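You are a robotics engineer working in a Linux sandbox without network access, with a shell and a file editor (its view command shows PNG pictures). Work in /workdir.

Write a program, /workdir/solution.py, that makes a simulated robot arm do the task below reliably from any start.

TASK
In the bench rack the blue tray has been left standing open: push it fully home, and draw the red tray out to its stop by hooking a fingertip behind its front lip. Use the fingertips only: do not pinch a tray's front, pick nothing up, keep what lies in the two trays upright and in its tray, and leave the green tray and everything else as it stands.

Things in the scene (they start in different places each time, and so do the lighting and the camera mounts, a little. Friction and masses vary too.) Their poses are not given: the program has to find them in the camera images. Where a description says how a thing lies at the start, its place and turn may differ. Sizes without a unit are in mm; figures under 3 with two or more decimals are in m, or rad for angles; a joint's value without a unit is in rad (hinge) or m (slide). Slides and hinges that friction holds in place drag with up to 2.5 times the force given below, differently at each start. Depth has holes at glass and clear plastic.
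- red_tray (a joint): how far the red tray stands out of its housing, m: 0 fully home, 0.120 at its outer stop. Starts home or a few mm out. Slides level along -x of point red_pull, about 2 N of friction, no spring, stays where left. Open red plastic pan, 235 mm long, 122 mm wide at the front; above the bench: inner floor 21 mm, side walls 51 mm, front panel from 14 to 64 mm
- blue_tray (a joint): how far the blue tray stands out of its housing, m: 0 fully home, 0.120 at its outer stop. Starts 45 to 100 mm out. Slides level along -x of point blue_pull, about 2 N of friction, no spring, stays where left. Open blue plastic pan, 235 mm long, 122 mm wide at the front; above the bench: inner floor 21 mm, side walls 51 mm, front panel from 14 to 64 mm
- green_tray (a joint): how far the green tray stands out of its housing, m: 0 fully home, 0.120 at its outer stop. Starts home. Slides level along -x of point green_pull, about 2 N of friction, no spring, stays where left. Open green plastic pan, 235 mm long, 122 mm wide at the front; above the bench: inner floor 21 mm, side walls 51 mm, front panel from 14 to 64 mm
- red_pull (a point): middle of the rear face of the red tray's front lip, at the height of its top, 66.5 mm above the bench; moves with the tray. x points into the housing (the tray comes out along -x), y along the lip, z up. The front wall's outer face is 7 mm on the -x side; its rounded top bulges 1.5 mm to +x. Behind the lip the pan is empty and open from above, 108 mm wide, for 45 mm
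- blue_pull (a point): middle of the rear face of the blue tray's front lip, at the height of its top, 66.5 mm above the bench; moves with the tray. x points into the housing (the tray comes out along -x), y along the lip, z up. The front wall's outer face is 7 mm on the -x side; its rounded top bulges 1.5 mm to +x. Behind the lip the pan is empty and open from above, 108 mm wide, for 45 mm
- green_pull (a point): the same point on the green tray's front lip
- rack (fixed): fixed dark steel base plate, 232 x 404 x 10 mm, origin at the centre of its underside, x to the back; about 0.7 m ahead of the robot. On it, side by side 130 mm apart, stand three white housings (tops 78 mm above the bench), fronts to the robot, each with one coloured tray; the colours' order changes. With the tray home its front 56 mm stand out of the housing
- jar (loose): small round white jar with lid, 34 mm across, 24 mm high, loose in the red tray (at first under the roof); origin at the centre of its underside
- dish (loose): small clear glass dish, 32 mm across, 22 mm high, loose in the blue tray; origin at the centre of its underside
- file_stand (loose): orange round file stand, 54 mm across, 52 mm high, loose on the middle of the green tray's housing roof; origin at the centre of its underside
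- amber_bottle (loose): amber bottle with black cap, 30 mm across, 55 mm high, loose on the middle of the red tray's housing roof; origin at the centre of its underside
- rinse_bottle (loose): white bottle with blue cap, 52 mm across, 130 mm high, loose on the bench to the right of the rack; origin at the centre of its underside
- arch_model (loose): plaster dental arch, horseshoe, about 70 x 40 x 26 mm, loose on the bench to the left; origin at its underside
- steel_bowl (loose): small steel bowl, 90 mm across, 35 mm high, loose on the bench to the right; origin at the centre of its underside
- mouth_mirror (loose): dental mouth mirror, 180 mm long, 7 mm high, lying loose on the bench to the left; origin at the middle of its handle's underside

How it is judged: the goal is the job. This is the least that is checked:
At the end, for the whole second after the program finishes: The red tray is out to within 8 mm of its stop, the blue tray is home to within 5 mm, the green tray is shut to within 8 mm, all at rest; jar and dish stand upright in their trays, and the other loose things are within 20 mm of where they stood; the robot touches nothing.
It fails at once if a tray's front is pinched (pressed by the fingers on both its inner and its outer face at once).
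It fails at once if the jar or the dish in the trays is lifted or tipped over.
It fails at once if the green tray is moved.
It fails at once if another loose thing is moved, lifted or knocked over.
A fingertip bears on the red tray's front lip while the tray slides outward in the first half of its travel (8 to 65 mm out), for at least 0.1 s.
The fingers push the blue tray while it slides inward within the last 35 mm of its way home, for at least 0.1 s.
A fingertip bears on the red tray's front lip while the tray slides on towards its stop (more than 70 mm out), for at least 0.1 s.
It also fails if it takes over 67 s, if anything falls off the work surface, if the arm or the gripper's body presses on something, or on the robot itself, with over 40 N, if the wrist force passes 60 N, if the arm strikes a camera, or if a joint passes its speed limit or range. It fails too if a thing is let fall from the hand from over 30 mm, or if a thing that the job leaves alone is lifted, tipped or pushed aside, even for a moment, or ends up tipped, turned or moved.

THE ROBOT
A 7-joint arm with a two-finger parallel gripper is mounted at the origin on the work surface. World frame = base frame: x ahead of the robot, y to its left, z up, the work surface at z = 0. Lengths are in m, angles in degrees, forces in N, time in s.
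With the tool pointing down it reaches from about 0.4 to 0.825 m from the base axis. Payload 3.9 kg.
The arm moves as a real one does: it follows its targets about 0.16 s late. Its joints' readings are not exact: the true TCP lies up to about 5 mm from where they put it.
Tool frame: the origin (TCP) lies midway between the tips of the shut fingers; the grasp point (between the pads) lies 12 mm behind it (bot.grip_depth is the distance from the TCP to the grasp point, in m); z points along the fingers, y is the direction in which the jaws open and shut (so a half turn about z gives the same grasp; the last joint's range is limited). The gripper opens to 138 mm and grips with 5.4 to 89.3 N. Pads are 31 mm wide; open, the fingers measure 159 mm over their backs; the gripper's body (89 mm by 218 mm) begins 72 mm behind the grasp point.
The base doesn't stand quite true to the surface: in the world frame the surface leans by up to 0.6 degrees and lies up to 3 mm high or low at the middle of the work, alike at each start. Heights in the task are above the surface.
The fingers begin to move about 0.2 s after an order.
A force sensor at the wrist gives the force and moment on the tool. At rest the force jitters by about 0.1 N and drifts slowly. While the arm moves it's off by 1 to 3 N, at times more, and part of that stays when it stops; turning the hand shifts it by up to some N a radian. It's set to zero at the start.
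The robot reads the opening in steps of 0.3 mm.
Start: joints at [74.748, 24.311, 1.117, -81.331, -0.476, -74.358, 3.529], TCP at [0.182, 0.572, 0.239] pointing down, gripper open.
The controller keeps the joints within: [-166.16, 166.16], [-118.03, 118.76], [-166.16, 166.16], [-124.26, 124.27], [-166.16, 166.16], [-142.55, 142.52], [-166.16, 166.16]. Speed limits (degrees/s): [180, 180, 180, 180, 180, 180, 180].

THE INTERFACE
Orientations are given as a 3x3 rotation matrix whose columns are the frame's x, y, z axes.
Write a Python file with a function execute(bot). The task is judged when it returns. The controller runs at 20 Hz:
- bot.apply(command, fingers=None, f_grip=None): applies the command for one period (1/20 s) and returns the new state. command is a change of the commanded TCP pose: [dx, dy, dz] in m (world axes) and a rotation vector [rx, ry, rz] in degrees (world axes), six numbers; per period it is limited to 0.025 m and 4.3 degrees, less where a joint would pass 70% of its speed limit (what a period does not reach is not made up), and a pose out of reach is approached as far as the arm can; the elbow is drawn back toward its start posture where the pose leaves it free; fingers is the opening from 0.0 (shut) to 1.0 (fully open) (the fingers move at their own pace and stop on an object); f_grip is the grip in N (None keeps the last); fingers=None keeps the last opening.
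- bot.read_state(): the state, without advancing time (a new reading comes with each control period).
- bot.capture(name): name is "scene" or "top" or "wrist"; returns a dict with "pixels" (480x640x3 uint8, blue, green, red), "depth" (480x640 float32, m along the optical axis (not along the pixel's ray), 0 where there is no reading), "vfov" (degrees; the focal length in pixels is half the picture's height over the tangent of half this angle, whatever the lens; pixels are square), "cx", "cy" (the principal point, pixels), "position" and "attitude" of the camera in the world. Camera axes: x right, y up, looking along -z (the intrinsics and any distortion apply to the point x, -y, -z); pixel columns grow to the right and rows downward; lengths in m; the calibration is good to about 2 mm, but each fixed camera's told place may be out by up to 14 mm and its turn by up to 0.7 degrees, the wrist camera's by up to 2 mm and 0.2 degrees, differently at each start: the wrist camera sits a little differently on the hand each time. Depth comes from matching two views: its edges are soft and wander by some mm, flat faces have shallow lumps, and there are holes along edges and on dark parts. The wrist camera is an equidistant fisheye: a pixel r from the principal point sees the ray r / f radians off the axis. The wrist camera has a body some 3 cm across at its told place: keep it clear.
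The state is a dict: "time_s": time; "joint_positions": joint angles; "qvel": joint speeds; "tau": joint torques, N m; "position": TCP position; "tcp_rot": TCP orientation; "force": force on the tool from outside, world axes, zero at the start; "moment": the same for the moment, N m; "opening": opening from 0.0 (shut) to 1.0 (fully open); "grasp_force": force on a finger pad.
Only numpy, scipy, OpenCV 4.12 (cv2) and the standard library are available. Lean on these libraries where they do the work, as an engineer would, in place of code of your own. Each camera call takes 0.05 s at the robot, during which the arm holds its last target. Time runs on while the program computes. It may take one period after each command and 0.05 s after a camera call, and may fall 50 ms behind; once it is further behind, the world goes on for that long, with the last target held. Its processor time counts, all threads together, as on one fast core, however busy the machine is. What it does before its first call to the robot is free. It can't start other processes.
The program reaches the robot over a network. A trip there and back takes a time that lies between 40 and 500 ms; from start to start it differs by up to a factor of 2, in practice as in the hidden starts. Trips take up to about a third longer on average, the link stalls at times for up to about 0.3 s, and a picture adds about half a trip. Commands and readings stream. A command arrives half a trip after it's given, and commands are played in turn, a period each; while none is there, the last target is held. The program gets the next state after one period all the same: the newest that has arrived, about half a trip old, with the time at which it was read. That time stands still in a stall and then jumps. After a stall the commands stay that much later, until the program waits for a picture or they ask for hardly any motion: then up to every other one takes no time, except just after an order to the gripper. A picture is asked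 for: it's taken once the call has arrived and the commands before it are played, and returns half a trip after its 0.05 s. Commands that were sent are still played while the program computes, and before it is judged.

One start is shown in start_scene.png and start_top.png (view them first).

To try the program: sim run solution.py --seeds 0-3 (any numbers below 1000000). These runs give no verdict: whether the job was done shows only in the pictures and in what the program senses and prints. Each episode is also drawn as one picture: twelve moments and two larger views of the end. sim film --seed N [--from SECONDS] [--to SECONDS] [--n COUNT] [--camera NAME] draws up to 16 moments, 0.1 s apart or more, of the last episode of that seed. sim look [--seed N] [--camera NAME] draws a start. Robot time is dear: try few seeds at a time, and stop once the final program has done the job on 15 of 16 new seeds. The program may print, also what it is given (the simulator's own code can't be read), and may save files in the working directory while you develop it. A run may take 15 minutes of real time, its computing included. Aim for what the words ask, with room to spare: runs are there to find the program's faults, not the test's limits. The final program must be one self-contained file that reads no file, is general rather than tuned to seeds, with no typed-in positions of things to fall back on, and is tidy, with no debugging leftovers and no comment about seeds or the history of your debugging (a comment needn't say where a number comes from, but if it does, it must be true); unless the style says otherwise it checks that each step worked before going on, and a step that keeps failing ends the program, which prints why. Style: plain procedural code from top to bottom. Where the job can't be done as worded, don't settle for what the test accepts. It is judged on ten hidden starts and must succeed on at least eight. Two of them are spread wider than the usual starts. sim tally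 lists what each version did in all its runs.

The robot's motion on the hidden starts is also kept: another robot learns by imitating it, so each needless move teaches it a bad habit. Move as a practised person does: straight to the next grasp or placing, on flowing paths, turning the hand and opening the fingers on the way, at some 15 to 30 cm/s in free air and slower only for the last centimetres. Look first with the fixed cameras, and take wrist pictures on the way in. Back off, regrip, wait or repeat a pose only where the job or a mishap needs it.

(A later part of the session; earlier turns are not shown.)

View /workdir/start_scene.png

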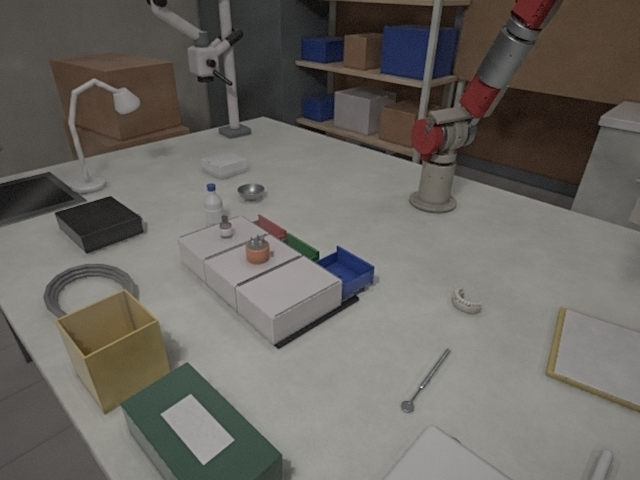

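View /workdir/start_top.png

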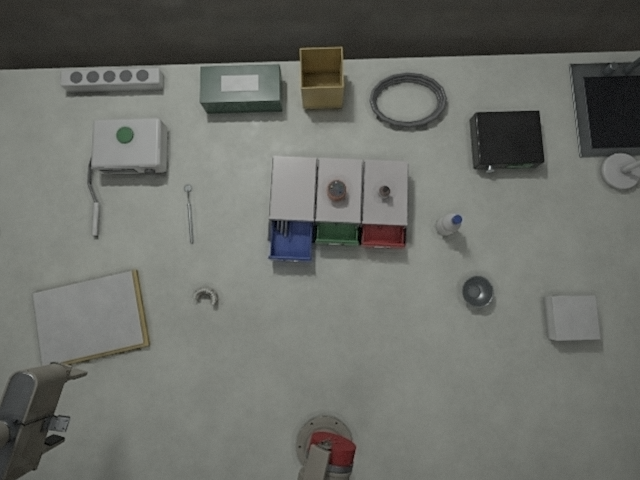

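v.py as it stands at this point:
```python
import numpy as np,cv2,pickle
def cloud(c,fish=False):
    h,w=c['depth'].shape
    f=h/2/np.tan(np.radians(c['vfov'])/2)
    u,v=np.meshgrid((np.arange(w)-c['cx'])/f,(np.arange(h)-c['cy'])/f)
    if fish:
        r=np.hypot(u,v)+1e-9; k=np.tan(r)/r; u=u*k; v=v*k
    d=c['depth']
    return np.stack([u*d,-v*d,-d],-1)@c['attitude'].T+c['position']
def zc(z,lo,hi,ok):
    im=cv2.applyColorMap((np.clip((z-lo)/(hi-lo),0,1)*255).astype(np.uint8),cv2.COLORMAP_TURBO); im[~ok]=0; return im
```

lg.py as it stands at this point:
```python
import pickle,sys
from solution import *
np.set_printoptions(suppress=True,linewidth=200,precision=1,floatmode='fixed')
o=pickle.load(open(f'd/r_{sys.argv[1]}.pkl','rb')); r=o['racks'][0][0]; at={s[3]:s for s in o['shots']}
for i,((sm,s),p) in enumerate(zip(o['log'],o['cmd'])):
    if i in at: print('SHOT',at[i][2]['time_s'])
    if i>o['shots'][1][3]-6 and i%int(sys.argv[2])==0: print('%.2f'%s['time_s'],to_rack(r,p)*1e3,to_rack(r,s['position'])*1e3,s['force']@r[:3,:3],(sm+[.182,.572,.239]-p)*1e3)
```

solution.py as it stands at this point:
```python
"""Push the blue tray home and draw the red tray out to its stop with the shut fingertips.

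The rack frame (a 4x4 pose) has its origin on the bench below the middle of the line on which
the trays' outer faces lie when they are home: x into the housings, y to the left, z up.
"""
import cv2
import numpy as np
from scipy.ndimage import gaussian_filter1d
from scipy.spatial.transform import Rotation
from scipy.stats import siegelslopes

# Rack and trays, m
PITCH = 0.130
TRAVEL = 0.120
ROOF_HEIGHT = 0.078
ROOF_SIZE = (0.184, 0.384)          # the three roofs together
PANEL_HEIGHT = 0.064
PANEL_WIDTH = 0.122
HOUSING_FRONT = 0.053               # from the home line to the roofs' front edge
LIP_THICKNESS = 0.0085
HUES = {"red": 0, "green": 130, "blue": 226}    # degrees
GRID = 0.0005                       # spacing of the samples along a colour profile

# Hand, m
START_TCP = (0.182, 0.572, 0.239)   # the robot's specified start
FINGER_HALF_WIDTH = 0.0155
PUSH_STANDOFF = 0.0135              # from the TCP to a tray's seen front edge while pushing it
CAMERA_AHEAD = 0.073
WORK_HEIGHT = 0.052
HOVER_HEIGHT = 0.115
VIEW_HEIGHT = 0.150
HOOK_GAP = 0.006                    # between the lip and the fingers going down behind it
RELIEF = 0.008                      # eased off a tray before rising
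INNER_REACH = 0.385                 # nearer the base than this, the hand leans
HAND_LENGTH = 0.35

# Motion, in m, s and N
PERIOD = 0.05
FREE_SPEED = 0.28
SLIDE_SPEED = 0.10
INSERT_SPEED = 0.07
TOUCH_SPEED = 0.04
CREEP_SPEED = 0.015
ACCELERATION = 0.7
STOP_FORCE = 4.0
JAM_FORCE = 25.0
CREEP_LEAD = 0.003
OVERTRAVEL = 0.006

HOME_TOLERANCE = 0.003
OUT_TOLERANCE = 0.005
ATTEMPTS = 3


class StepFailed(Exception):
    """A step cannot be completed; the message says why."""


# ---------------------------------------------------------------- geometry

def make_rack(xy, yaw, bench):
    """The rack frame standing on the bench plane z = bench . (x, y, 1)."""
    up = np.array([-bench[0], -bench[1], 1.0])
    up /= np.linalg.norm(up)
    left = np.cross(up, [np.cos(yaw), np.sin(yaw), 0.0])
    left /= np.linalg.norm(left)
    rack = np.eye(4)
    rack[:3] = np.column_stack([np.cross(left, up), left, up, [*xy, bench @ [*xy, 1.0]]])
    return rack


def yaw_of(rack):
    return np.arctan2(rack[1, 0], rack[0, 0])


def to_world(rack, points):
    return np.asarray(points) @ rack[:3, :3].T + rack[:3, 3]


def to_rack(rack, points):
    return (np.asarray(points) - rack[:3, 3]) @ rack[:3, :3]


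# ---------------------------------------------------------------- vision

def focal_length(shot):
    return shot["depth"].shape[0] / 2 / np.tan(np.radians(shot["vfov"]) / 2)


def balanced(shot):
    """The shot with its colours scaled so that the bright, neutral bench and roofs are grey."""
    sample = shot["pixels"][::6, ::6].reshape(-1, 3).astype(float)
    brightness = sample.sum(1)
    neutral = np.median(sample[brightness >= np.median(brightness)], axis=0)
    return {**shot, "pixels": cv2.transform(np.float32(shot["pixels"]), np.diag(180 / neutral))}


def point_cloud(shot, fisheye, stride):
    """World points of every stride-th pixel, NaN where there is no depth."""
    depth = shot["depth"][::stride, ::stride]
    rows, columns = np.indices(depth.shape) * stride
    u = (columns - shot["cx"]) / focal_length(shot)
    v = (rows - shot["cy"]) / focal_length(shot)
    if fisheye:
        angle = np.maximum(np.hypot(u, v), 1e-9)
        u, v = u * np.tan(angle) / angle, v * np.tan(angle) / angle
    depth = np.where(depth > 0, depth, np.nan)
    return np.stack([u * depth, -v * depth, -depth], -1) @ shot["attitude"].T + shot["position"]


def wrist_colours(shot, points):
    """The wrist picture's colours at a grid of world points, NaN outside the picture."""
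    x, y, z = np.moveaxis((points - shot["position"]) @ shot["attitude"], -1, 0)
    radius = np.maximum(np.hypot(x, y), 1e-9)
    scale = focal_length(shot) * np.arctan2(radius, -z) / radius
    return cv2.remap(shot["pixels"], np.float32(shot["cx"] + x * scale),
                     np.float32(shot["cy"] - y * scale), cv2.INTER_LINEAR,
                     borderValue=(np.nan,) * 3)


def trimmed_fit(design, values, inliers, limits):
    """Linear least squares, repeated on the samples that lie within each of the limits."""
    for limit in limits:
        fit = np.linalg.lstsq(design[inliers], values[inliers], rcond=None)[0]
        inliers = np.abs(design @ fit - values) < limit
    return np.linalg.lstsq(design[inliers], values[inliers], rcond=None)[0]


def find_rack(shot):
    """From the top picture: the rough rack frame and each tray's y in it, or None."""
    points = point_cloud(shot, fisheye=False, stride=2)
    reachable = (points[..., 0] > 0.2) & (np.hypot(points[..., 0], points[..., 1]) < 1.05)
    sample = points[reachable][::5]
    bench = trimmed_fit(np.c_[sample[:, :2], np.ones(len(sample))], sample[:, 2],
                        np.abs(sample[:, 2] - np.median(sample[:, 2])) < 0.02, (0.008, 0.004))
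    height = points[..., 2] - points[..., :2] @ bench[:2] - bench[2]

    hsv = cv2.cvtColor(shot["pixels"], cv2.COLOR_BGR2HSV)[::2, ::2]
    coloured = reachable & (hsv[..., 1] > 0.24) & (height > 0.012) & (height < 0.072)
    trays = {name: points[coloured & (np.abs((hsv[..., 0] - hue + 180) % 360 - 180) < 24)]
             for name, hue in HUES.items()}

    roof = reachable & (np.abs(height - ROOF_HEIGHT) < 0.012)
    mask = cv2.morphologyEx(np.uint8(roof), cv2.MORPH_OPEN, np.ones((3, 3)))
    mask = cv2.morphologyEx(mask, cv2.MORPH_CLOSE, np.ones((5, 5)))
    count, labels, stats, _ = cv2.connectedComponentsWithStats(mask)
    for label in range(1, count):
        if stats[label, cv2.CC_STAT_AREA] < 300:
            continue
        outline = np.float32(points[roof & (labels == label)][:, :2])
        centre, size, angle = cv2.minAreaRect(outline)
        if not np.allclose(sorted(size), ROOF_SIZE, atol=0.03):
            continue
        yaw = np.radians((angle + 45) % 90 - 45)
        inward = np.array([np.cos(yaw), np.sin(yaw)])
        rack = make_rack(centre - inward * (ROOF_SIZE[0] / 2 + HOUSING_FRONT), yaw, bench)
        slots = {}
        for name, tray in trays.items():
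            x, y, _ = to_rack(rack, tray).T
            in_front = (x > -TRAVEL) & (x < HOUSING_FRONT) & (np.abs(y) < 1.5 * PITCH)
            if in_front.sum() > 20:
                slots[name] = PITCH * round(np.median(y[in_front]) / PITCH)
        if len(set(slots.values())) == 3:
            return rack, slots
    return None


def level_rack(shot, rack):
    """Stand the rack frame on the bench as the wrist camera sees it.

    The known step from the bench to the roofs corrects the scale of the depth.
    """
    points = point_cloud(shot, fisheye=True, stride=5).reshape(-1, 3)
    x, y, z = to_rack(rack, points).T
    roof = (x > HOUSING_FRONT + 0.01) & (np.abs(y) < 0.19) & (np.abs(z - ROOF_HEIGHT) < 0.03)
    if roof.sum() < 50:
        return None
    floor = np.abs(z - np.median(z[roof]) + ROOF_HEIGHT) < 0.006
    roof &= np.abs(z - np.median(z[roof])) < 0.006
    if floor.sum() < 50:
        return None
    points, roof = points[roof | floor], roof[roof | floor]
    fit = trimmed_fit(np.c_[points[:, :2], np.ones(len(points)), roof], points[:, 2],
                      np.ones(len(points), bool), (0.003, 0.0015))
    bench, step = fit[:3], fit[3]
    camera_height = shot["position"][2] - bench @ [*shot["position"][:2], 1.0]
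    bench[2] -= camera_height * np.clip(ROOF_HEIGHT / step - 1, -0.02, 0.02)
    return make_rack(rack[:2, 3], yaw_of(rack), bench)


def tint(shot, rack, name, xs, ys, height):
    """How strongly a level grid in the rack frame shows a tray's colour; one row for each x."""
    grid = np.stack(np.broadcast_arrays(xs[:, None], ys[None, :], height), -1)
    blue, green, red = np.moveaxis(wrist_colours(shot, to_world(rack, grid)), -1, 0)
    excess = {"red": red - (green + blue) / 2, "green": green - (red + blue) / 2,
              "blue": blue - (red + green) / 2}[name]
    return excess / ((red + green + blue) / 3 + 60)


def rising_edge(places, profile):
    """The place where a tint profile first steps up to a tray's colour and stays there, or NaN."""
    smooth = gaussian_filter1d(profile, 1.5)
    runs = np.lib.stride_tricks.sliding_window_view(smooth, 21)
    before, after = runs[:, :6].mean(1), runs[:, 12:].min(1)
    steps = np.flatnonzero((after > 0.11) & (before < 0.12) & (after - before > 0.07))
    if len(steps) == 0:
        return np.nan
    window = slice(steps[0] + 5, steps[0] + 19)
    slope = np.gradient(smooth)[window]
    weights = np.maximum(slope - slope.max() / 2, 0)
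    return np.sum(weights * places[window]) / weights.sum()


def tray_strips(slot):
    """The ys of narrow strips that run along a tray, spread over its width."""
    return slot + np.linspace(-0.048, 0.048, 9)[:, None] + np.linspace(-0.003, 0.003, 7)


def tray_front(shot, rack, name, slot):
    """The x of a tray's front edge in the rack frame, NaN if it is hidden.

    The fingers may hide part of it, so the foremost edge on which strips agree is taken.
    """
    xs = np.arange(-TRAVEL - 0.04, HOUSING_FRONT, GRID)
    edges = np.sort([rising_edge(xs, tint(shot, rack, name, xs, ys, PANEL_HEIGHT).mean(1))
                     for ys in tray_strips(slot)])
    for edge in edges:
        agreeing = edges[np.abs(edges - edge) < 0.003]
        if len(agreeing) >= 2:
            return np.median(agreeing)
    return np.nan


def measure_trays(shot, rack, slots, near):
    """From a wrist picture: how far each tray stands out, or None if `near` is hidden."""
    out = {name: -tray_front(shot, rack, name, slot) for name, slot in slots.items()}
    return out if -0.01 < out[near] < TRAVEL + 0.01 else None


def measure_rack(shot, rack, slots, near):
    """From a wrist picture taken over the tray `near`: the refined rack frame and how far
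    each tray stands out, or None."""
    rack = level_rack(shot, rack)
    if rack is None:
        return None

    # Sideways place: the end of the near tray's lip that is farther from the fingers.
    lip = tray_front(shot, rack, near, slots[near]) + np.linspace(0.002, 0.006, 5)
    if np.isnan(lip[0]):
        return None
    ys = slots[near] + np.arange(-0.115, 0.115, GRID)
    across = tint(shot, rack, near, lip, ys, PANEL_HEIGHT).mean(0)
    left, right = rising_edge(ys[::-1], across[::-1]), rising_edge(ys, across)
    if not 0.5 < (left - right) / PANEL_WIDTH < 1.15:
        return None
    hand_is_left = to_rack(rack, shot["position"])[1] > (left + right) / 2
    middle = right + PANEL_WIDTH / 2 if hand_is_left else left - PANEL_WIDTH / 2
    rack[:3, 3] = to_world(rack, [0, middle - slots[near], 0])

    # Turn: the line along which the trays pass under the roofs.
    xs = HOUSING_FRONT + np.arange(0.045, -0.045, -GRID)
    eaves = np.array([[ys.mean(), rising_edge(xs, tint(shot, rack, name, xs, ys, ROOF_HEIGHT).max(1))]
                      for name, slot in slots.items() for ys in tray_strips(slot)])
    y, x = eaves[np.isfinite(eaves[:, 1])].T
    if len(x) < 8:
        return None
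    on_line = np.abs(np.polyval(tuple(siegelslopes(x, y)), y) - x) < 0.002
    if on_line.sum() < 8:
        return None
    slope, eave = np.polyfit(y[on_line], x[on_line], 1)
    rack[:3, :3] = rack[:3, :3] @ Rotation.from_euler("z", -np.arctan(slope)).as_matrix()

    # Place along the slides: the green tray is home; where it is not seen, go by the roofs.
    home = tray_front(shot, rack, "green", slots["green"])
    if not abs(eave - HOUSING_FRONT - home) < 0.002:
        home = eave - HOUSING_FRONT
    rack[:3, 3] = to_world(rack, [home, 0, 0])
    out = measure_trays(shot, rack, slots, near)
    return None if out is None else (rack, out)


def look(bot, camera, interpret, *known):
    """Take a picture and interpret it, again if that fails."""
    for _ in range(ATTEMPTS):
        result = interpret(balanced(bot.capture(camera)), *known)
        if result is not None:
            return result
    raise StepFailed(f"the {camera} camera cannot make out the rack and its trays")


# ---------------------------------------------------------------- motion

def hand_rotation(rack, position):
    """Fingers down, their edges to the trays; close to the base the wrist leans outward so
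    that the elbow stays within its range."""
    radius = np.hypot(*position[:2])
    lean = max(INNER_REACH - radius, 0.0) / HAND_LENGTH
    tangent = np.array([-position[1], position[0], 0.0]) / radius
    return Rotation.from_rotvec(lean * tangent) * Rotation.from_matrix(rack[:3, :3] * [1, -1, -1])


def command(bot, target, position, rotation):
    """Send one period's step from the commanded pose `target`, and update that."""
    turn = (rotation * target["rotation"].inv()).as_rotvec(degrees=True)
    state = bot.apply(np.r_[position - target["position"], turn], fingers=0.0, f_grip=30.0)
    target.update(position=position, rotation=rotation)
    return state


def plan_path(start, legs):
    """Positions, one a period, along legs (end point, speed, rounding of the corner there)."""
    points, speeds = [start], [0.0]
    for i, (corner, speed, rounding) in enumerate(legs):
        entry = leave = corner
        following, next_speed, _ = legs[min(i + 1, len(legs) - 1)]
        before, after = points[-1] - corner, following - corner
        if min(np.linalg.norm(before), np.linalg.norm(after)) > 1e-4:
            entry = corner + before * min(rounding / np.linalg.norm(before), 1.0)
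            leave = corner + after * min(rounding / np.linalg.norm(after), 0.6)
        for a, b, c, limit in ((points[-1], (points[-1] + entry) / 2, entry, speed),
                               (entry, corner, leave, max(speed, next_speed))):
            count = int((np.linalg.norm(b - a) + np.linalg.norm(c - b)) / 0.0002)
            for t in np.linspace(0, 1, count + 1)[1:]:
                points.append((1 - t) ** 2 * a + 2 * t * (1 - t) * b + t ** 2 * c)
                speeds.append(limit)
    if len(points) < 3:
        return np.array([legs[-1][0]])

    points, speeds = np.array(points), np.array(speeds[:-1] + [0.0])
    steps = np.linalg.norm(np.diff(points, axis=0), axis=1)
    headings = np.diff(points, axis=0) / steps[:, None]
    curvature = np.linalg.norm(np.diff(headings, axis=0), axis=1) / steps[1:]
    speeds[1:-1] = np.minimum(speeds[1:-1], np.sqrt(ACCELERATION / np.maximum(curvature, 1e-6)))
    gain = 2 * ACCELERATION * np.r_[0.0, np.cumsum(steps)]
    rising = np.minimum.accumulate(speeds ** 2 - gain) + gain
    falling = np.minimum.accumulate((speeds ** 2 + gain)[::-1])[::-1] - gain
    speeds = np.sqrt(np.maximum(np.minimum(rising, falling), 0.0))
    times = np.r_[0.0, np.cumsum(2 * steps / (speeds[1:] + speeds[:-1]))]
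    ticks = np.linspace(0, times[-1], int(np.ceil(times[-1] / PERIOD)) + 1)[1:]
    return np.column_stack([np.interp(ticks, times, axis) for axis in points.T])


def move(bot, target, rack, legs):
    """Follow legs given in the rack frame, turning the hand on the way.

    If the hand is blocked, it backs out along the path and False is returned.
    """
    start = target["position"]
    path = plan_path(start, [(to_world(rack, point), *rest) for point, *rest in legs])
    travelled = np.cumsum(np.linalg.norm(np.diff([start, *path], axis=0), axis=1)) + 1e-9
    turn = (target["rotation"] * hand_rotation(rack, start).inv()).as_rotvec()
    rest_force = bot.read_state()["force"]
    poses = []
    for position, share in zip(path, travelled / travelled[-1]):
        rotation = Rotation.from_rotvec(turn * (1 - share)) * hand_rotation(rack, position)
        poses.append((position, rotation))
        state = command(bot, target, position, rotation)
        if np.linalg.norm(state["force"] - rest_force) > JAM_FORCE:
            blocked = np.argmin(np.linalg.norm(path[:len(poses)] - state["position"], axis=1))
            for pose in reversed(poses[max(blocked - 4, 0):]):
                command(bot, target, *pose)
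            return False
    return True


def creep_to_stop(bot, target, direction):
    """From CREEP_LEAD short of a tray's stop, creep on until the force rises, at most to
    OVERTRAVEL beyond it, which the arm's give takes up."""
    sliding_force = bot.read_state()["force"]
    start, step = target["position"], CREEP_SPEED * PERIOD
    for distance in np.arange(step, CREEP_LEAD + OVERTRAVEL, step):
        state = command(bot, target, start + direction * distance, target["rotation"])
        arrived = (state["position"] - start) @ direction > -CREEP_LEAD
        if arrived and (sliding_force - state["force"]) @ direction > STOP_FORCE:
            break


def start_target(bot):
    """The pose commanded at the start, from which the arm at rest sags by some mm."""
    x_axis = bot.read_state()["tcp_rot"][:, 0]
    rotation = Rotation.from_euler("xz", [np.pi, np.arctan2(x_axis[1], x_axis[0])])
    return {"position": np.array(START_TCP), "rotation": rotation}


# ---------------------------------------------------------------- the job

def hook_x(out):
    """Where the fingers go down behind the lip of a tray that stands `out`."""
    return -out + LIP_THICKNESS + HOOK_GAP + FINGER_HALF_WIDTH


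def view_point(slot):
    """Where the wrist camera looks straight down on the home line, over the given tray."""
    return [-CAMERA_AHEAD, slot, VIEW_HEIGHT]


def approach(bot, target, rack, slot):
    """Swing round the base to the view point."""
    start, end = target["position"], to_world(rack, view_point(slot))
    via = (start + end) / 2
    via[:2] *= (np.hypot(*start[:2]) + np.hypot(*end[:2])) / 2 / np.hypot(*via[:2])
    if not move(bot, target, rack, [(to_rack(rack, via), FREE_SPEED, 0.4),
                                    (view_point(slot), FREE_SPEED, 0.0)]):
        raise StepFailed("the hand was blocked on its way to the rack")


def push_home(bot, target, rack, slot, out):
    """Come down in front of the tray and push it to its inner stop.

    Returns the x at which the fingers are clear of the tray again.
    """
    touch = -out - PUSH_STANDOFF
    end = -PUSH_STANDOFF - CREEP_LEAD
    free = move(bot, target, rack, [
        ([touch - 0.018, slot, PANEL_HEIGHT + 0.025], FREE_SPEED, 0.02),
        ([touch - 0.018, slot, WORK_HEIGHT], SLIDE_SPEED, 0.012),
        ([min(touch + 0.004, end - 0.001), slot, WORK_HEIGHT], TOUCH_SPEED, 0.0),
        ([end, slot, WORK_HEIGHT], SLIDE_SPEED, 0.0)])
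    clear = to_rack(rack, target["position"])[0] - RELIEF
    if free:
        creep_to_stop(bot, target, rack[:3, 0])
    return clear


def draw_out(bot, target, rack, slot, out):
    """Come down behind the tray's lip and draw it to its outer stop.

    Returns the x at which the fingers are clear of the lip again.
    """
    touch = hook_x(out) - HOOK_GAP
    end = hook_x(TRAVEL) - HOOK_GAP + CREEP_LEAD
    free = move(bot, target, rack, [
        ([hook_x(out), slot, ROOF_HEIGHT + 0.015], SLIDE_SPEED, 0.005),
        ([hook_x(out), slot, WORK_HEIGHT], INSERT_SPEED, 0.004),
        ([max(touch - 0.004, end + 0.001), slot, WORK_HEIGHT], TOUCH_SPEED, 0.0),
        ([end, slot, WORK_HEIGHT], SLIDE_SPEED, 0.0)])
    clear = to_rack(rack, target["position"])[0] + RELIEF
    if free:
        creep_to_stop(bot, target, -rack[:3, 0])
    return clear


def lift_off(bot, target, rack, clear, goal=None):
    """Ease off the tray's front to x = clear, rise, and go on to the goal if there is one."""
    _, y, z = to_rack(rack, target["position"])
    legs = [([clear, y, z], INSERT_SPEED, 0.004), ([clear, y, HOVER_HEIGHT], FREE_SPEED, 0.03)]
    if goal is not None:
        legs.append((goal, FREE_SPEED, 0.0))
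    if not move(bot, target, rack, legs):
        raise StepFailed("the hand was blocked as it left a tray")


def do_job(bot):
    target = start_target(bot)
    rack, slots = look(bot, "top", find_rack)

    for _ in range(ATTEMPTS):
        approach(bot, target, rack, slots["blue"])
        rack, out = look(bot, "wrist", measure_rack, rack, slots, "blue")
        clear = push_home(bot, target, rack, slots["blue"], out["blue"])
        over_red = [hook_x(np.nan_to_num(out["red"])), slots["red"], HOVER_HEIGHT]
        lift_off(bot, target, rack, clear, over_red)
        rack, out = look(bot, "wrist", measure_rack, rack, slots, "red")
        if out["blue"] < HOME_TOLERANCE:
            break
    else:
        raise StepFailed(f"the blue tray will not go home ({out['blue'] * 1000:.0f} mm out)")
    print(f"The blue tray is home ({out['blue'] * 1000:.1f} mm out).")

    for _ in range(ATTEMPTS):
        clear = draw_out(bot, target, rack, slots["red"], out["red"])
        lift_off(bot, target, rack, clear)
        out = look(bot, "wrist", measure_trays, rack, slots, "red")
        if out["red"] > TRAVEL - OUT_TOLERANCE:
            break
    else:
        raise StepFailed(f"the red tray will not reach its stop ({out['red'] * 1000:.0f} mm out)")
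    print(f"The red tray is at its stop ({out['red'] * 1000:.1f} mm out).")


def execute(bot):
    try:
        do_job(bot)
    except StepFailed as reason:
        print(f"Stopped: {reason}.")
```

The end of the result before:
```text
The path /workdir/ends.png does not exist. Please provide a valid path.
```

```bash
cd /workdir; cat solution.py wrap.txt > dev.py; sed -i 's#d/r_%d#d/t_%d#' dev.py; sim run dev.py --seeds 213-213; ls pics | tr '\n' ' '; cat > t7.py <<'E'
import pickle,glob,os,sys
from solution import *
from v import zc
o=pickle.load(open(glob.glob('d/t_*')[0],'rb'))
def tr(fr,ev,arg):
    if fr.f_code.co_name=='find_rack':
        if ev=='return':
            L=fr.f_locals; print(L['stats'],L.get('size'),L.get('slots'),L['bench'])
            up=lambda a:cv2.resize(a,(640,480),interpolation=0)
            g=lambda m:up(cv2.cvtColor(np.uint8(m)*255,8))
            cv2.imwrite('fail.png',np.vstack([np.hstack([o['shots'][0][1]['pixels'],up(zc(np.nan_to_num(L['height']),-.02,.12,np.isfinite(L['height'])))]),np.hstack([g(L['roof']),g(L['mask'])])]))
        return tr
sys.settrace(tr); find_rack(balanced(o['shots'][0][1]))
E
python3 t7.py
```

View /workdir/fail.png

View /workdir/pics/part_0_207.png

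```text
seed 213: ran (2.1 s)
  peaks (forces smoothed over 0.04 s; joint_speed as a share of its limit): {'wrist_N': 0.72, 'joint_speed': 0.01}
  printed:
    Stopped: the top camera cannot make out the rack and its trays.
    log 88287
1 run
film_13_1.png film_13_2.png film_13_3.png film_13_4.png film_14_3.png film_22_100.png film_22_101.png film_22_102.png film_22_103.png film_22_104.png film_22_105.png film_22_106.png film_22_107.png film_23_105.png film_24_105.png film_32_200.png film_32_201.png film_32_202.png film_32_203.png film_32_204.png film_32_205.png film_32_206.png film_32_207.png film_40_208.png film_40_209.png film_40_210.png film_40_211.png film_40_212.png film_40_214.png film_40_215.png film_8_0.png film_8_1.png film_9_0.png look_1.png look_2.png look_3.png look_4.png look_5.png part_0_207.png [[    0     0   320   240 73730]
 [  102    33    40    14   419]
 [   44    52    35    24   638]
 [  118    70    70    36  2013]] (0.382520854473114, 0.18570858240127563) {'red': -0.13, 'blue': 0.13} [-0.00446936  0.01598284  0.00289143]
```

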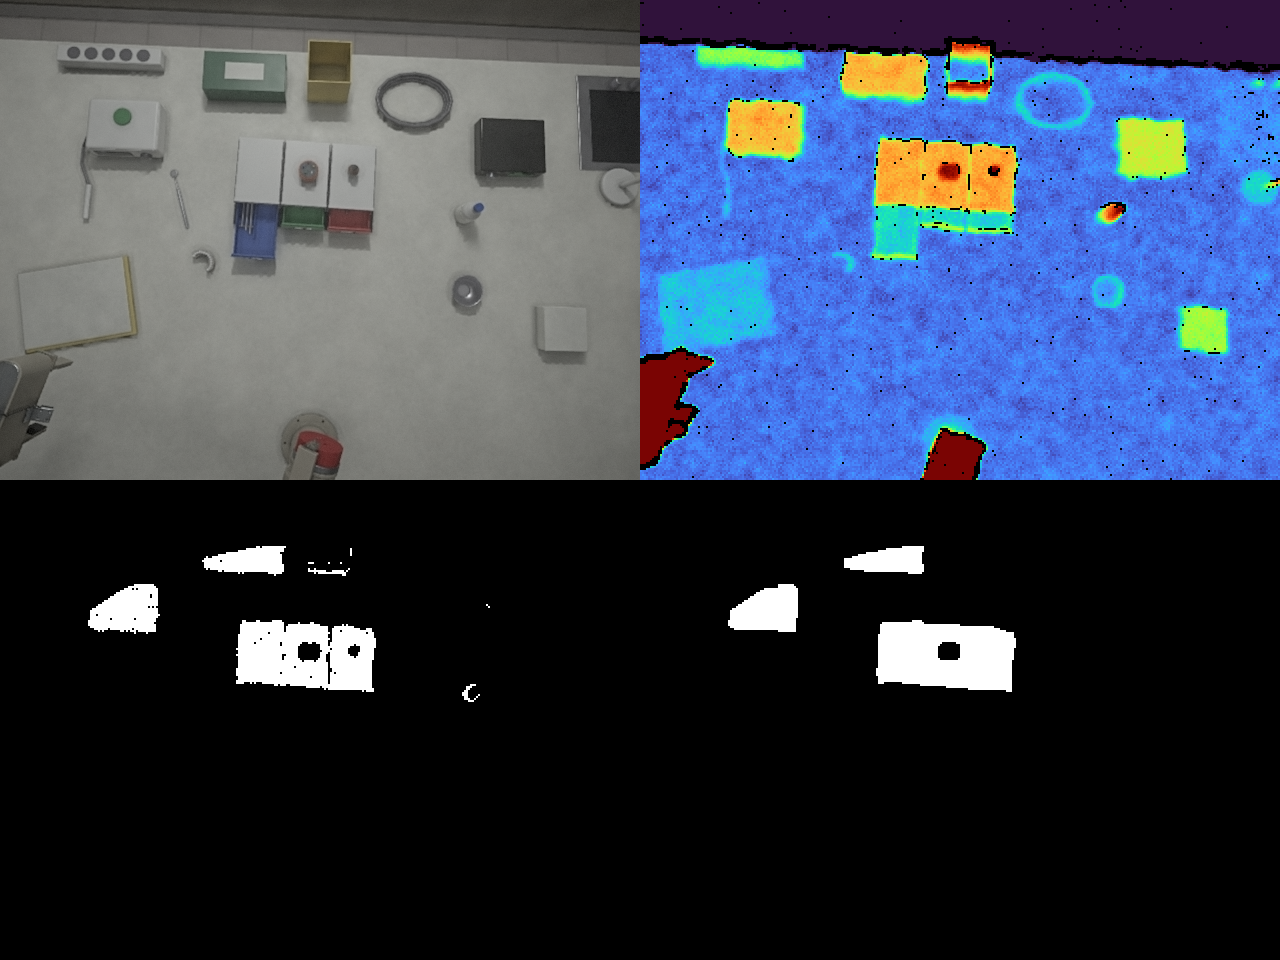

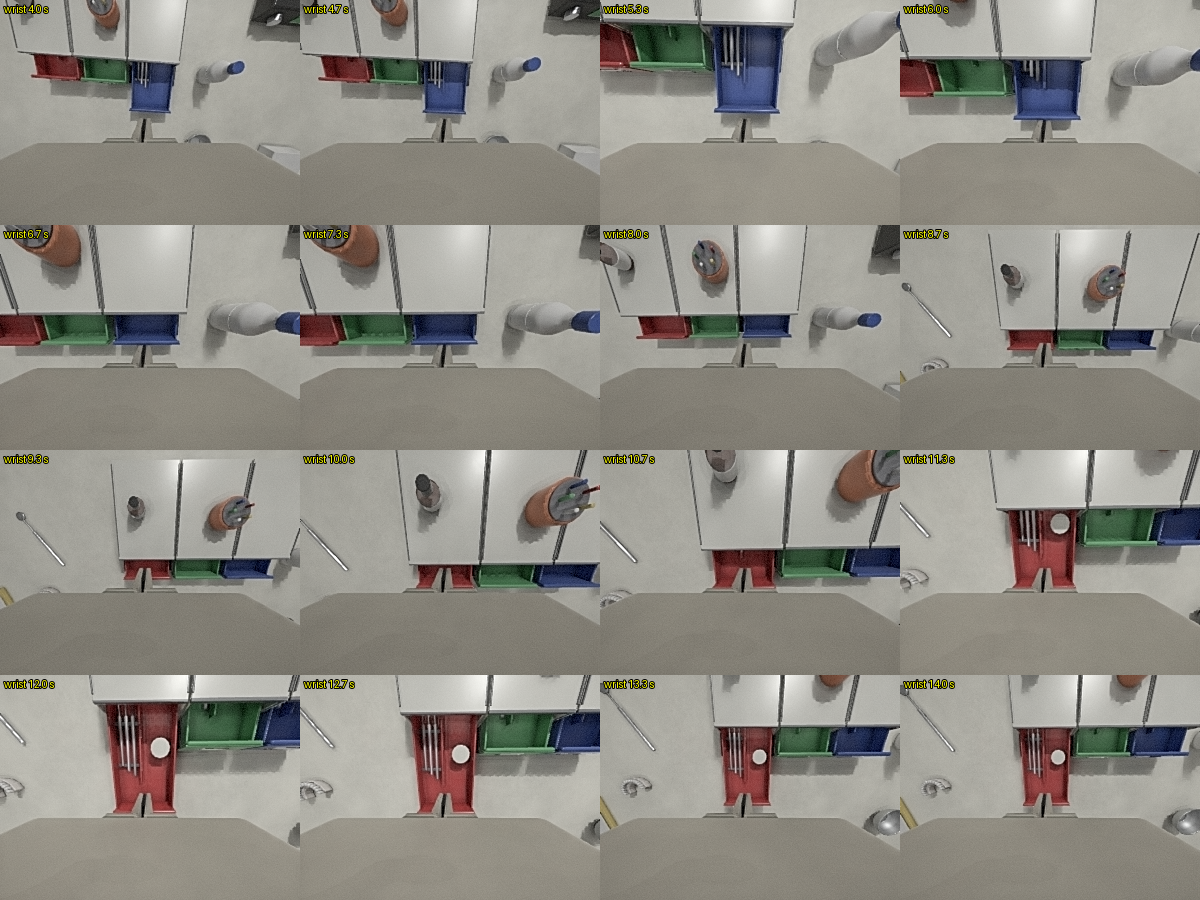

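```bash
cd /workdir; cp solution.py old.py; python3 - <<'E'
s=open('solution.py').read()
a=s.index("    hsv = cv2.cvtColor"); b=s.index("    roof = reachable")
s=s[:a]+s[b:]
a=s.index("        slots = {}\n"); b=s.index("    return None\n\n\ndef level_rack")
s=s[:a]+'''        slots = find_slots(to_rack(rack, points), shot["pixels"][::2, ::2])
        if slots is not None:
            return rack, slots
'''+s[b:]
s=s.replace('''def find_rack(''','''def find_slots(points, colours):
    """Each tray's y, by the best match of the three colours to the three slots, or None."""
    x, y = points[..., 0], points[..., 1]
    places = (-PITCH, 0.0, PITCH)
    patches = [colours[(x > 0) & (x < HOUSING_FRONT) & (np.abs(y - place) < 0.05)]
               for place in places]
    if min(map(len, patches)) < 10:
        return None
    scores = np.array([[tint_of(patch, name).mean() for patch in patches] for name in CHANNELS])
    trays, chosen = linear_sum_assignment(scores, maximize=True)
    if np.median(scores[trays, chosen]) < 0.04:
        return None
    return {name: places[index] for name, index in zip(CHANNELS, chosen)}


def find_rack(''')
s=s.replace('''def point_cloud(''','''def tint_of(colours, name):
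    """How far a tray's colour channel exceeds the other two, relative to the brightness."""
    brightness = colours.mean(-1)
    return 1.5 * (colours[..., CHANNELS[name]] - brightness) / (brightness + 60)


def point_cloud(''')
a=s.index("    blue, green, red = np.moveaxis"); b=s.index("\n\ndef rising_edge")
s=s[:a]+"    return tint_of(wrist_colours(shot, to_world(rack, grid)), name)\n"+s[b:]
s=s.replace('HUES = {"red": 0, "green": 130, "blue": 226}    # degrees','CHANNELS = {"blue": 0, "green": 1, "red": 2}')
s=s.replace("from scipy.spatial","from scipy.optimize import linear_sum_assignment\nfrom scipy.spatial")
s=s.replace("len(x) < 8","len(x) < 6").replace("on_line.sum() < 8","on_line.sum() < 6")
open('solution.py','w').write(s)
E
python3 - <<'E'
import pickle,glob,old,numpy as np
from solution import *
for f in sorted(glob.glob('d/[srt]*')):
    o=pickle.load(open(f,'rb')); c=o['top'] if 'top' in o else o['shots'][0][1]
    pale=lambda c,k:balanced(dict(c,pixels=np.uint8(c['pixels']*k+(1-k)*c['pixels'].mean(-1,keepdims=True))))
    a=old.find_rack(old.balanced(c)); b=find_rack(balanced(c)); p=find_rack(pale(c,.4))
    v=[]
    if 'r_' in f:
        r=b[0]
        for s,n in zip(o['shots'][1:],('blue','red') if '27448' not in f else ('blue',)):
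            m=measure_rack(pale(s[1],.6),r,b[1],n); v.append(m and {k:round(float(x)*1e3,1) for k,x in m[1].items()}); r=m[0] if m else r
    print(f,a and a[1]==b[1],p[1]==b[1],list(b[1].values()),v)
E
sim run solution.py --seeds 300-307 | grep -v drawn
```

```text
d/r_23479.pkl True True [0.13, -0.13, 0.0] [{'blue': 61.2, 'green': 0.0, 'red': 4.1}, {'blue': -1.2, 'green': 0.0, 'red': 4.1}]
d/r_27448.pkl True True [0.13, 0.0, -0.13] [{'blue': 78.2, 'green': 0.0, 'red': 3.7}]
d/r_49939.pkl True True [0.0, 0.13, -0.13] [{'blue': 83.1, 'green': 0.1, 'red': 5.5}, {'blue': 0.3, 'green': 0.0, 'red': 5.4}]
d/r_54053.pkl True True [-0.13, 0.0, 0.13] [{'blue': 54.7, 'green': 0.0, 'red': 7.1}, {'blue': -0.4, 'green': nan, 'red': 7.4}]
d/r_67901.pkl True True [-0.13, 0.0, 0.13] [{'blue': 58.9, 'green': nan, 'red': 0.9}, {'blue': -0.1, 'green': nan, 'red': 1.5}]
d/r_85520.pkl True True [-0.13, 0.13, 0.0] [{'blue': 65.8, 'green': nan, 'red': 4.9}, {'blue': -0.1, 'green': -0.0, 'red': 5.6}]
d/s0.pkl True True [0.13, -0.13, 0.0] []
d/s1.pkl True True [-0.13, 0.0, 0.13] []
d/s2.pkl True True [-0.13, 0.13, 0.0] []
d/s3.pkl True True [0.0, 0.13, -0.13] []
d/s4.pkl True True [-0.13, 0.0, 0.13] []
d/s5.pkl True True [0.13, -0.13, 0.0] []
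d/t_88287.pkl None True [0.13, 0.0, -0.13] []
seed 300: ran (11.93 s)
  peaks (forces smoothed over 0.04 s; joint_speed as a share of its limit): {'wrist_N': 15.35, 'joint_speed': 0.17}
  printed:
    The blue tray is home (0.0 mm out).
    The red tray is at its stop (119.9 mm out).
seed 301: ran (12.43 s)
  peaks (forces smoothed over 0.04 s; joint_speed as a share of its limit): {'wrist_N': 15.75, 'joint_speed': 0.17}
  printed:
    The blue tray is home (0.2 mm out).
    The red tray is at its stop (120.2 mm out).
seed 302: ran (13.19 s)
  peaks (forces smoothed over 0.04 s; joint_speed as a share of its limit): {'wrist_N': 12.44, 'joint_speed': 0.18}
  printed:
    The blue tray is home (0.1 mm out).
    The red tray is at its stop (120.2 mm out).
seed 303: ran (12.57 s)
  peaks (forces smoothed over 0.04 s; joint_speed as a share of its limit): {'wrist_N': 16.39, 'joint_speed': 0.19}
  printed:
    The blue tray is home (0.0 mm out).
    The red tray is at its stop (120.5 mm out).
seed 304: ran (13.36 s)
  peaks (forces smoothed over 0.04 s; joint_speed as a share of its limit): {'wrist_N': 20.41, 'joint_speed': 0.18}
  printed:
    The blue tray is home (-0.6 mm out).
    The red tray is at its stop (119.7 mm out).
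seed 305: ran (12.65 s)
  peaks (forces smoothed over 0.04 s; joint_speed as a share of its limit): {'wrist_N': 16.1, 'joint_speed': 0.19}
  printed:
    The blue tray is home (-0.0 mm out).
    The red tray is at its stop (119.8 mm out).
seed 306: ran (13.34 s)
  peaks (forces smoothed over 0.04 s; joint_speed as a share of its limit): {'wrist_N': 15.82, 'joint_speed': 0.25}
  printed:
    The blue tray is home (-0.5 mm out).
    The red tray is at its stop (119.8 mm out).
seed 307: ran (13.92 s)
  peaks (forces smoothed over 0.04 s; joint_speed as a share of its limit): {'wrist_N': 17.96, 'joint_speed': 0.25}
  printed:
    The blue tray is home (-0.3 mm out).
    The red tray is at its stop (119.9 mm out).
8 run
```

```bash
cd /workdir; sim run solution.py --seeds 308-315 | grep -v drawn; sim tally | tail -2; python3 -c "
import cv2,glob,numpy as np
t=[cv2.resize(cv2.imread(g[0])[675:,:600],(480,360)) if (g:=glob.glob(f'pics/film_*_{s}.png')) else np.zeros((360,480,3),np.uint8) for s in range(300,316)]
cv2.imwrite('ends.png',np.vstack([np.hstack(t[i:i+4]) for i in range(0,16,4)]))"; grep -n -i "DBG\|seed\|HUES\|pickle" solution.py
```

View /workdir/ends.png

```text
seed 308: ran (12.75 s)
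  peaks (forces smoothed over 0.04 s; joint_speed as a share of its limit): {'wrist_N': 21.13, 'joint_speed': 0.17}
  printed:
    The blue tray is home (-0.1 mm out).
    The red tray is at its stop (120.0 mm out).
seed 309: ran (12.95 s)
  peaks (forces smoothed over 0.04 s; joint_speed as a share of its limit): {'wrist_N': 17.53, 'joint_speed': 0.19}
  printed:
    The blue tray is home (0.2 mm out).
    The red tray is at its stop (120.1 mm out).
seed 310: ran (12.97 s)
  peaks (forces smoothed over 0.04 s; joint_speed as a share of its limit): {'wrist_N': 14.34, 'joint_speed': 0.18}
  printed:
    The blue tray is home (-0.4 mm out).
    The red tray is at its stop (120.6 mm out).
seed 311: ran (12.51 s)
  peaks (forces smoothed over 0.04 s; joint_speed as a share of its limit): {'wrist_N': 15.04, 'joint_speed': 0.19}
  printed:
    The blue tray is home (0.1 mm out).
    The red tray is at its stop (120.1 mm out).
seed 312: ran (13.0 s)
  peaks (forces smoothed over 0.04 s; joint_speed as a share of its limit): {'wrist_N': 13.58, 'joint_speed': 0.17}
  printed:
    The blue tray is home (0.3 mm out).
    The red tray is at its stop (120.6 mm out).
seed 313: ran (8.42 s)
  peaks (forces smoothed over 0.04 s; joint_speed as a share of its limit): {'wrist_N': 22.72, 'joint_speed': 0.16}
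  printed:
    Stopped: the hand was blocked as it left a tray.
seed 314: ran (13.14 s)
  peaks (forces smoothed over 0.04 s; joint_speed as a share of its limit): {'wrist_N': 16.32, 'joint_speed': 0.18}
  printed:
    The blue tray is home (-0.1 mm out).
    The red tray is at its stop (119.7 mm out).
seed 315: ran (12.27 s)
  peaks (forces smoothed over 0.04 s; joint_speed as a share of its limit): {'wrist_N': 14.59, 'joint_speed': 0.17}
  printed:
    The blue tray is home (-0.3 mm out).
    The red tray is at its stop (120.1 mm out).
8 run
version 9, dev.py: 1 runs, on seeds 213; peak wrist force 1 N, highest fall 0 mm, largest shift of a thing to be left alone 0 mm
version 10, solution.py as it stands: 16 runs, on seeds 300-315; peak wrist force 23 N, highest fall 0 mm, largest shift of a thing to be left alone 0 mm
```

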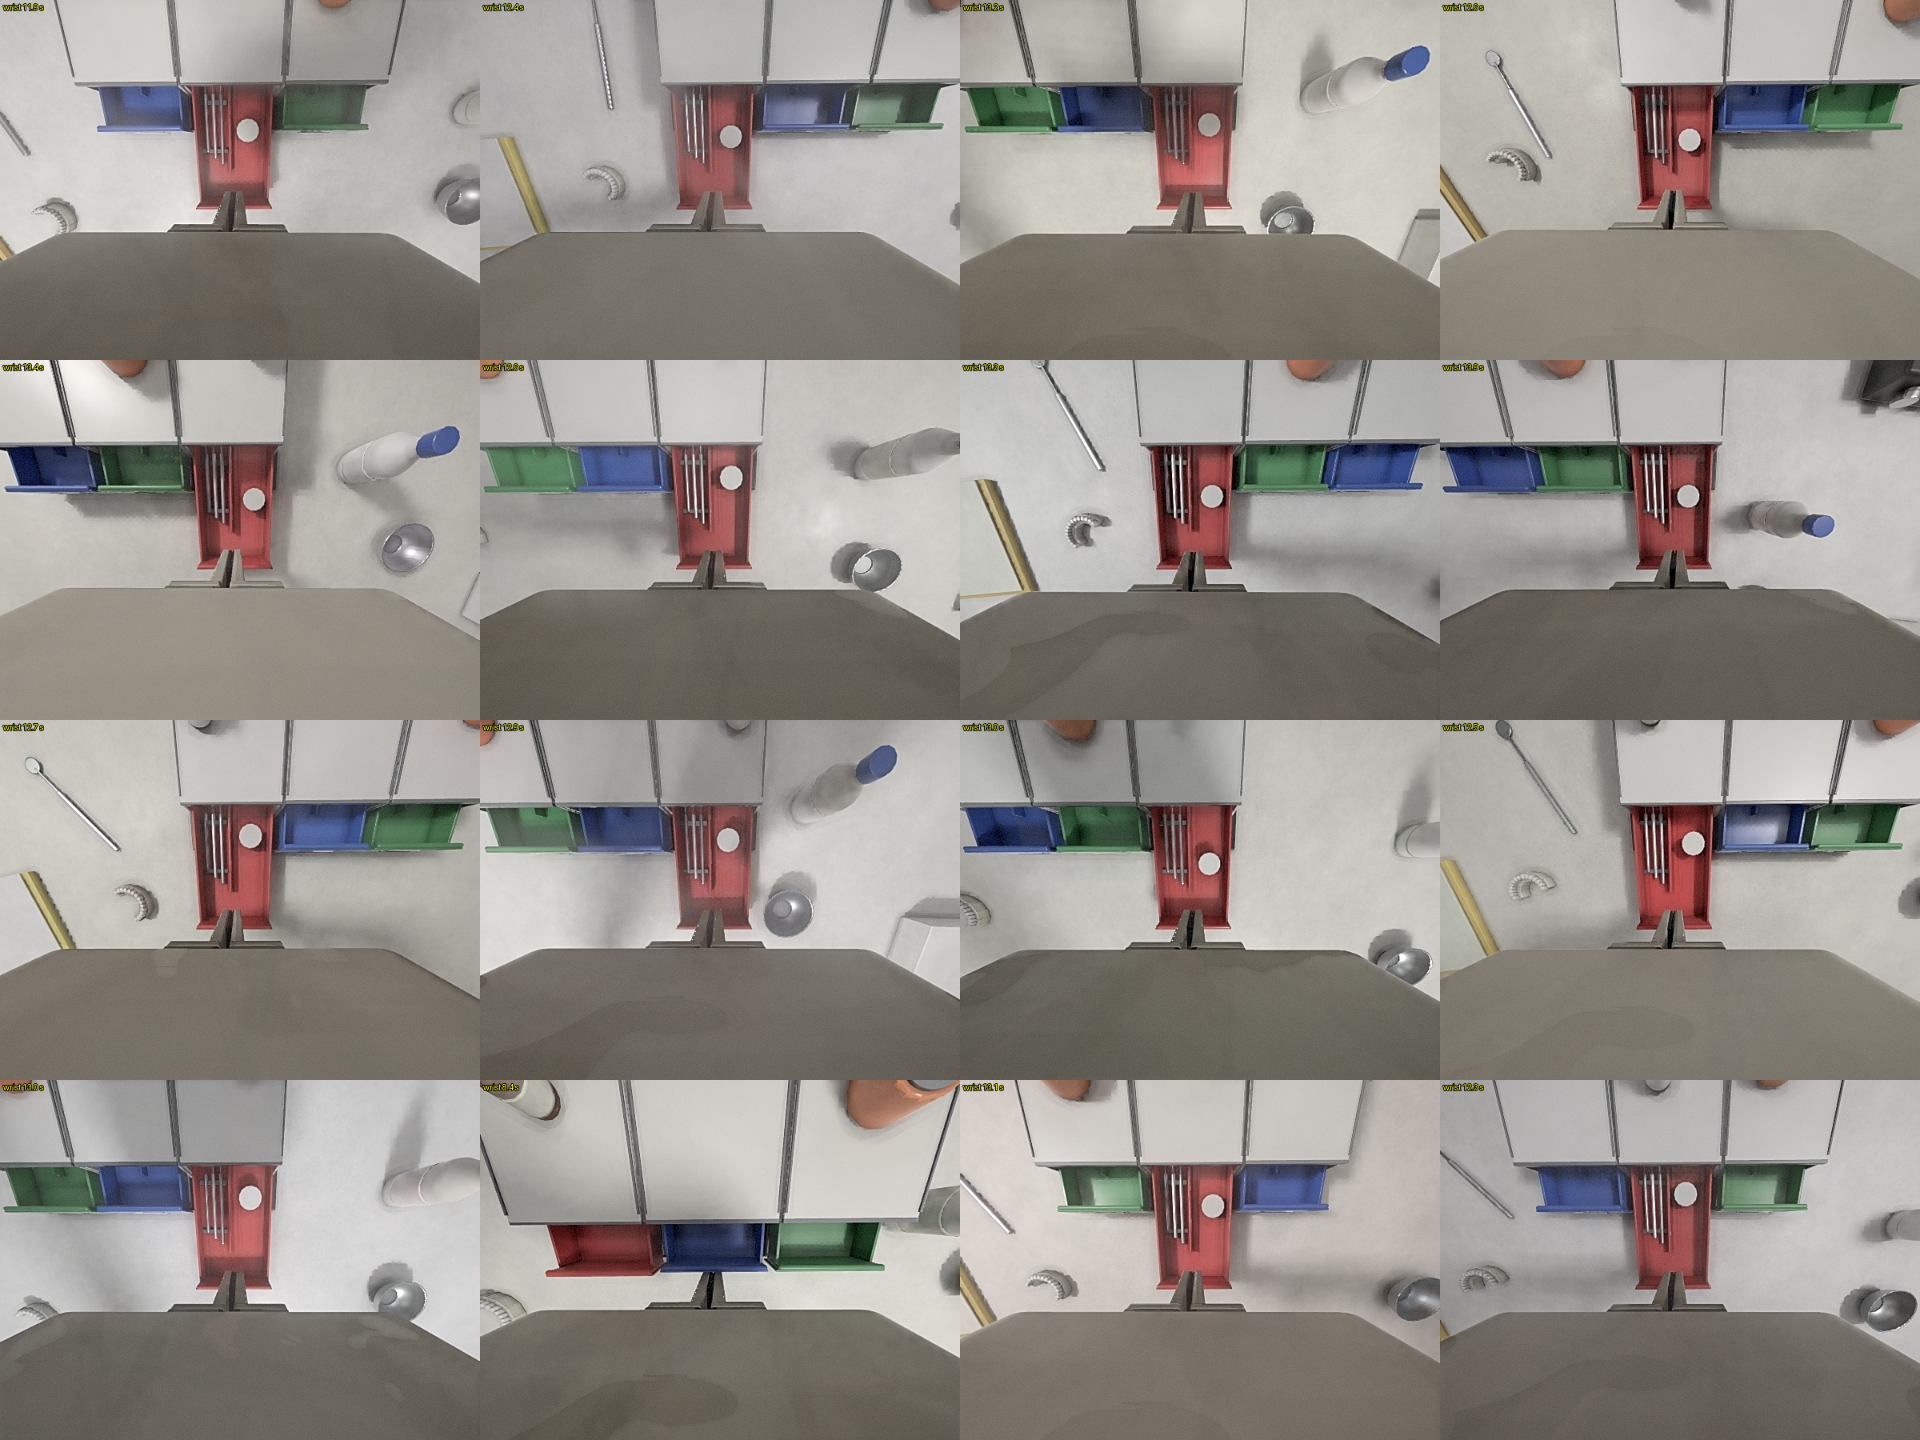

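```bash
cd /workdir; cp solution.py old.py; python3 - <<'E'
s=open('solution.py').read()
s=s.replace("JAM_FORCE = 25.0\n","JAM_FORCE = 25.0\nLIFT_JAM_FORCE = 45.0               # readings of the press on a stop still arrive during lift-off\n")
s=s.replace("def move(bot, target, rack, legs):","def move(bot, target, rack, legs, jam_force=JAM_FORCE):").replace("rest_force) > JAM_FORCE","rest_force) > jam_force")
s=s.replace("if not move(bot, target, rack, legs):","if not move(bot, target, rack, legs, LIFT_JAM_FORCE):")
open('solution.py','w').write(s)
E
diff old.py solution.py; cat solution.py wrap.txt > dev.py; sim run dev.py --seeds 313-313 | tee o.txt; python3 lg.py $(awk '/log /{print $2}' o.txt) 2 | cut -d']' -f1-3 | sed -n 22,42p; sim run solution.py --seeds 213-213; sim tally | tail -2
```

```text
47a48
> LIFT_JAM_FORCE = 45.0               # readings of the press on a stop still arrive during lift-off
352c353
< def move(bot, target, rack, legs):
---
> def move(bot, target, rack, legs, jam_force=JAM_FORCE):
367c368
<         if np.linalg.norm(state["force"] - rest_force) > JAM_FORCE:
---
>         if np.linalg.norm(state["force"] - rest_force) > jam_force:
458c459
<     if not move(bot, target, rack, legs):
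---
>     if not move(bot, target, rack, legs, LIFT_JAM_FORCE):
seed 313: ran (13.07 s)
  peaks (forces smoothed over 0.04 s; joint_speed as a share of its limit): {'wrist_N': 22.72, 'joint_speed': 0.2}
  printed:
    The blue tray is home (0.1 mm out).
    The red tray is at its stop (120.3 mm out).
    log 83900
seed 313 drawn, picture: /workdir/pics/film_58_313.png
1 run
4.82 [-53.8  -0.0  52.0] [-91.9  -0.4  50.8] [-4.0  0.6 -1.0
4.92 [-43.9  -0.0  52.0] [-88.4  -0.4  50.8] [-5.4  0.9 -1.5
5.01 [-34.0  -0.0  52.0] [-80.6  -0.3  50.8] [-4.9  0.7 -3.7
5.12 [-24.2   0.0  52.0] [-70.1  -0.2  50.9] [-5.0  0.8 -3.7
5.22 [-17.4  -0.0  52.0] [-60.0  -0.1  50.9] [-4.5  0.5 -5.0
5.32 [-15.8  -0.0  52.0] [-50.0  -0.0  51.0] [-4.7 -0.7 -4.6
5.38 [-14.3  -0.0  52.0] [-44.1   0.1  51.1] [-4.7  0.2 -4.5
5.52 [-12.8  -0.0  52.0] [-29.9   0.2  51.2] [-4.5 -0.3 -4.4
5.61 [-11.3  -0.0  52.0] [-22.0   0.2  51.4] [-3.5  0.5 -4.1
5.70 [-9.7 -0.0 52.0] [-17.8   0.3  51.5] [-3.9  0.4 -4.0
5.82 [-8.3 -0.0 52.0] [-15.6   0.3  51.6] [-3.0  0.4 -4.5
5.91 [-11.7  -0.0  52.0] [-15.6   0.3  51.5] [-7.7  1.3  0.2
6.02 [-18.6  -0.0  52.0] [-15.6   0.3  51.5] [-10.7   1.5   3.7
6.07 [-23.8  -0.0  53.4] [-15.6   0.3  51.5] [-11.9   1.6   5.4
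6.07 [-24.5   0.0  60.6] [-15.6   0.3  51.5] [-11.9   1.6   5.4
6.31 [-24.5  -0.0  74.7] [-15.6   0.3  51.4] [-17.5   2.1  16.9
6.42 [-24.3   0.6  93.2] [-15.6   0.3  51.5] [-9.4  0.9  5.8
6.52 [-22.4   5.5 105.7] [-15.6   0.3  51.8] [-1.8  0.5 -2.7
6.60 [-18.8  15.0 112.8] [-15.8   0.2  55.6] [-0.3  0.8 -0.7
6.72 [-12.7  30.7 115.0] [-18.7  -0.6  66.4] [ 1.2  0.7 -1.8
6.82 [ -4.2  53.0 115.0] [-27.2  -1.4  79.9] [-4.6  0.9  0.3
seed 213: ran (12.98 s)
  peaks (forces smoothed over 0.04 s; joint_speed as a share of its limit): {'wrist_N': 13.15, 'joint_speed': 0.16}
  printed:
    The blue tray is home (-0.2 mm out).
    The red tray is at its stop (119.8 mm out).
seed 213 drawn, picture: /workdir/pics/film_59_213.png
1 run
version 11, dev.py: 1 runs, on seeds 313; peak wrist force 23 N, highest fall 0 mm, largest shift of a thing to be left alone 0 mm
version 12, solution.py as it stands: 1 runs, on seeds 213; peak wrist force 13 N, highest fall 0 mm, largest shift of a thing to be left alone 0 mm
```

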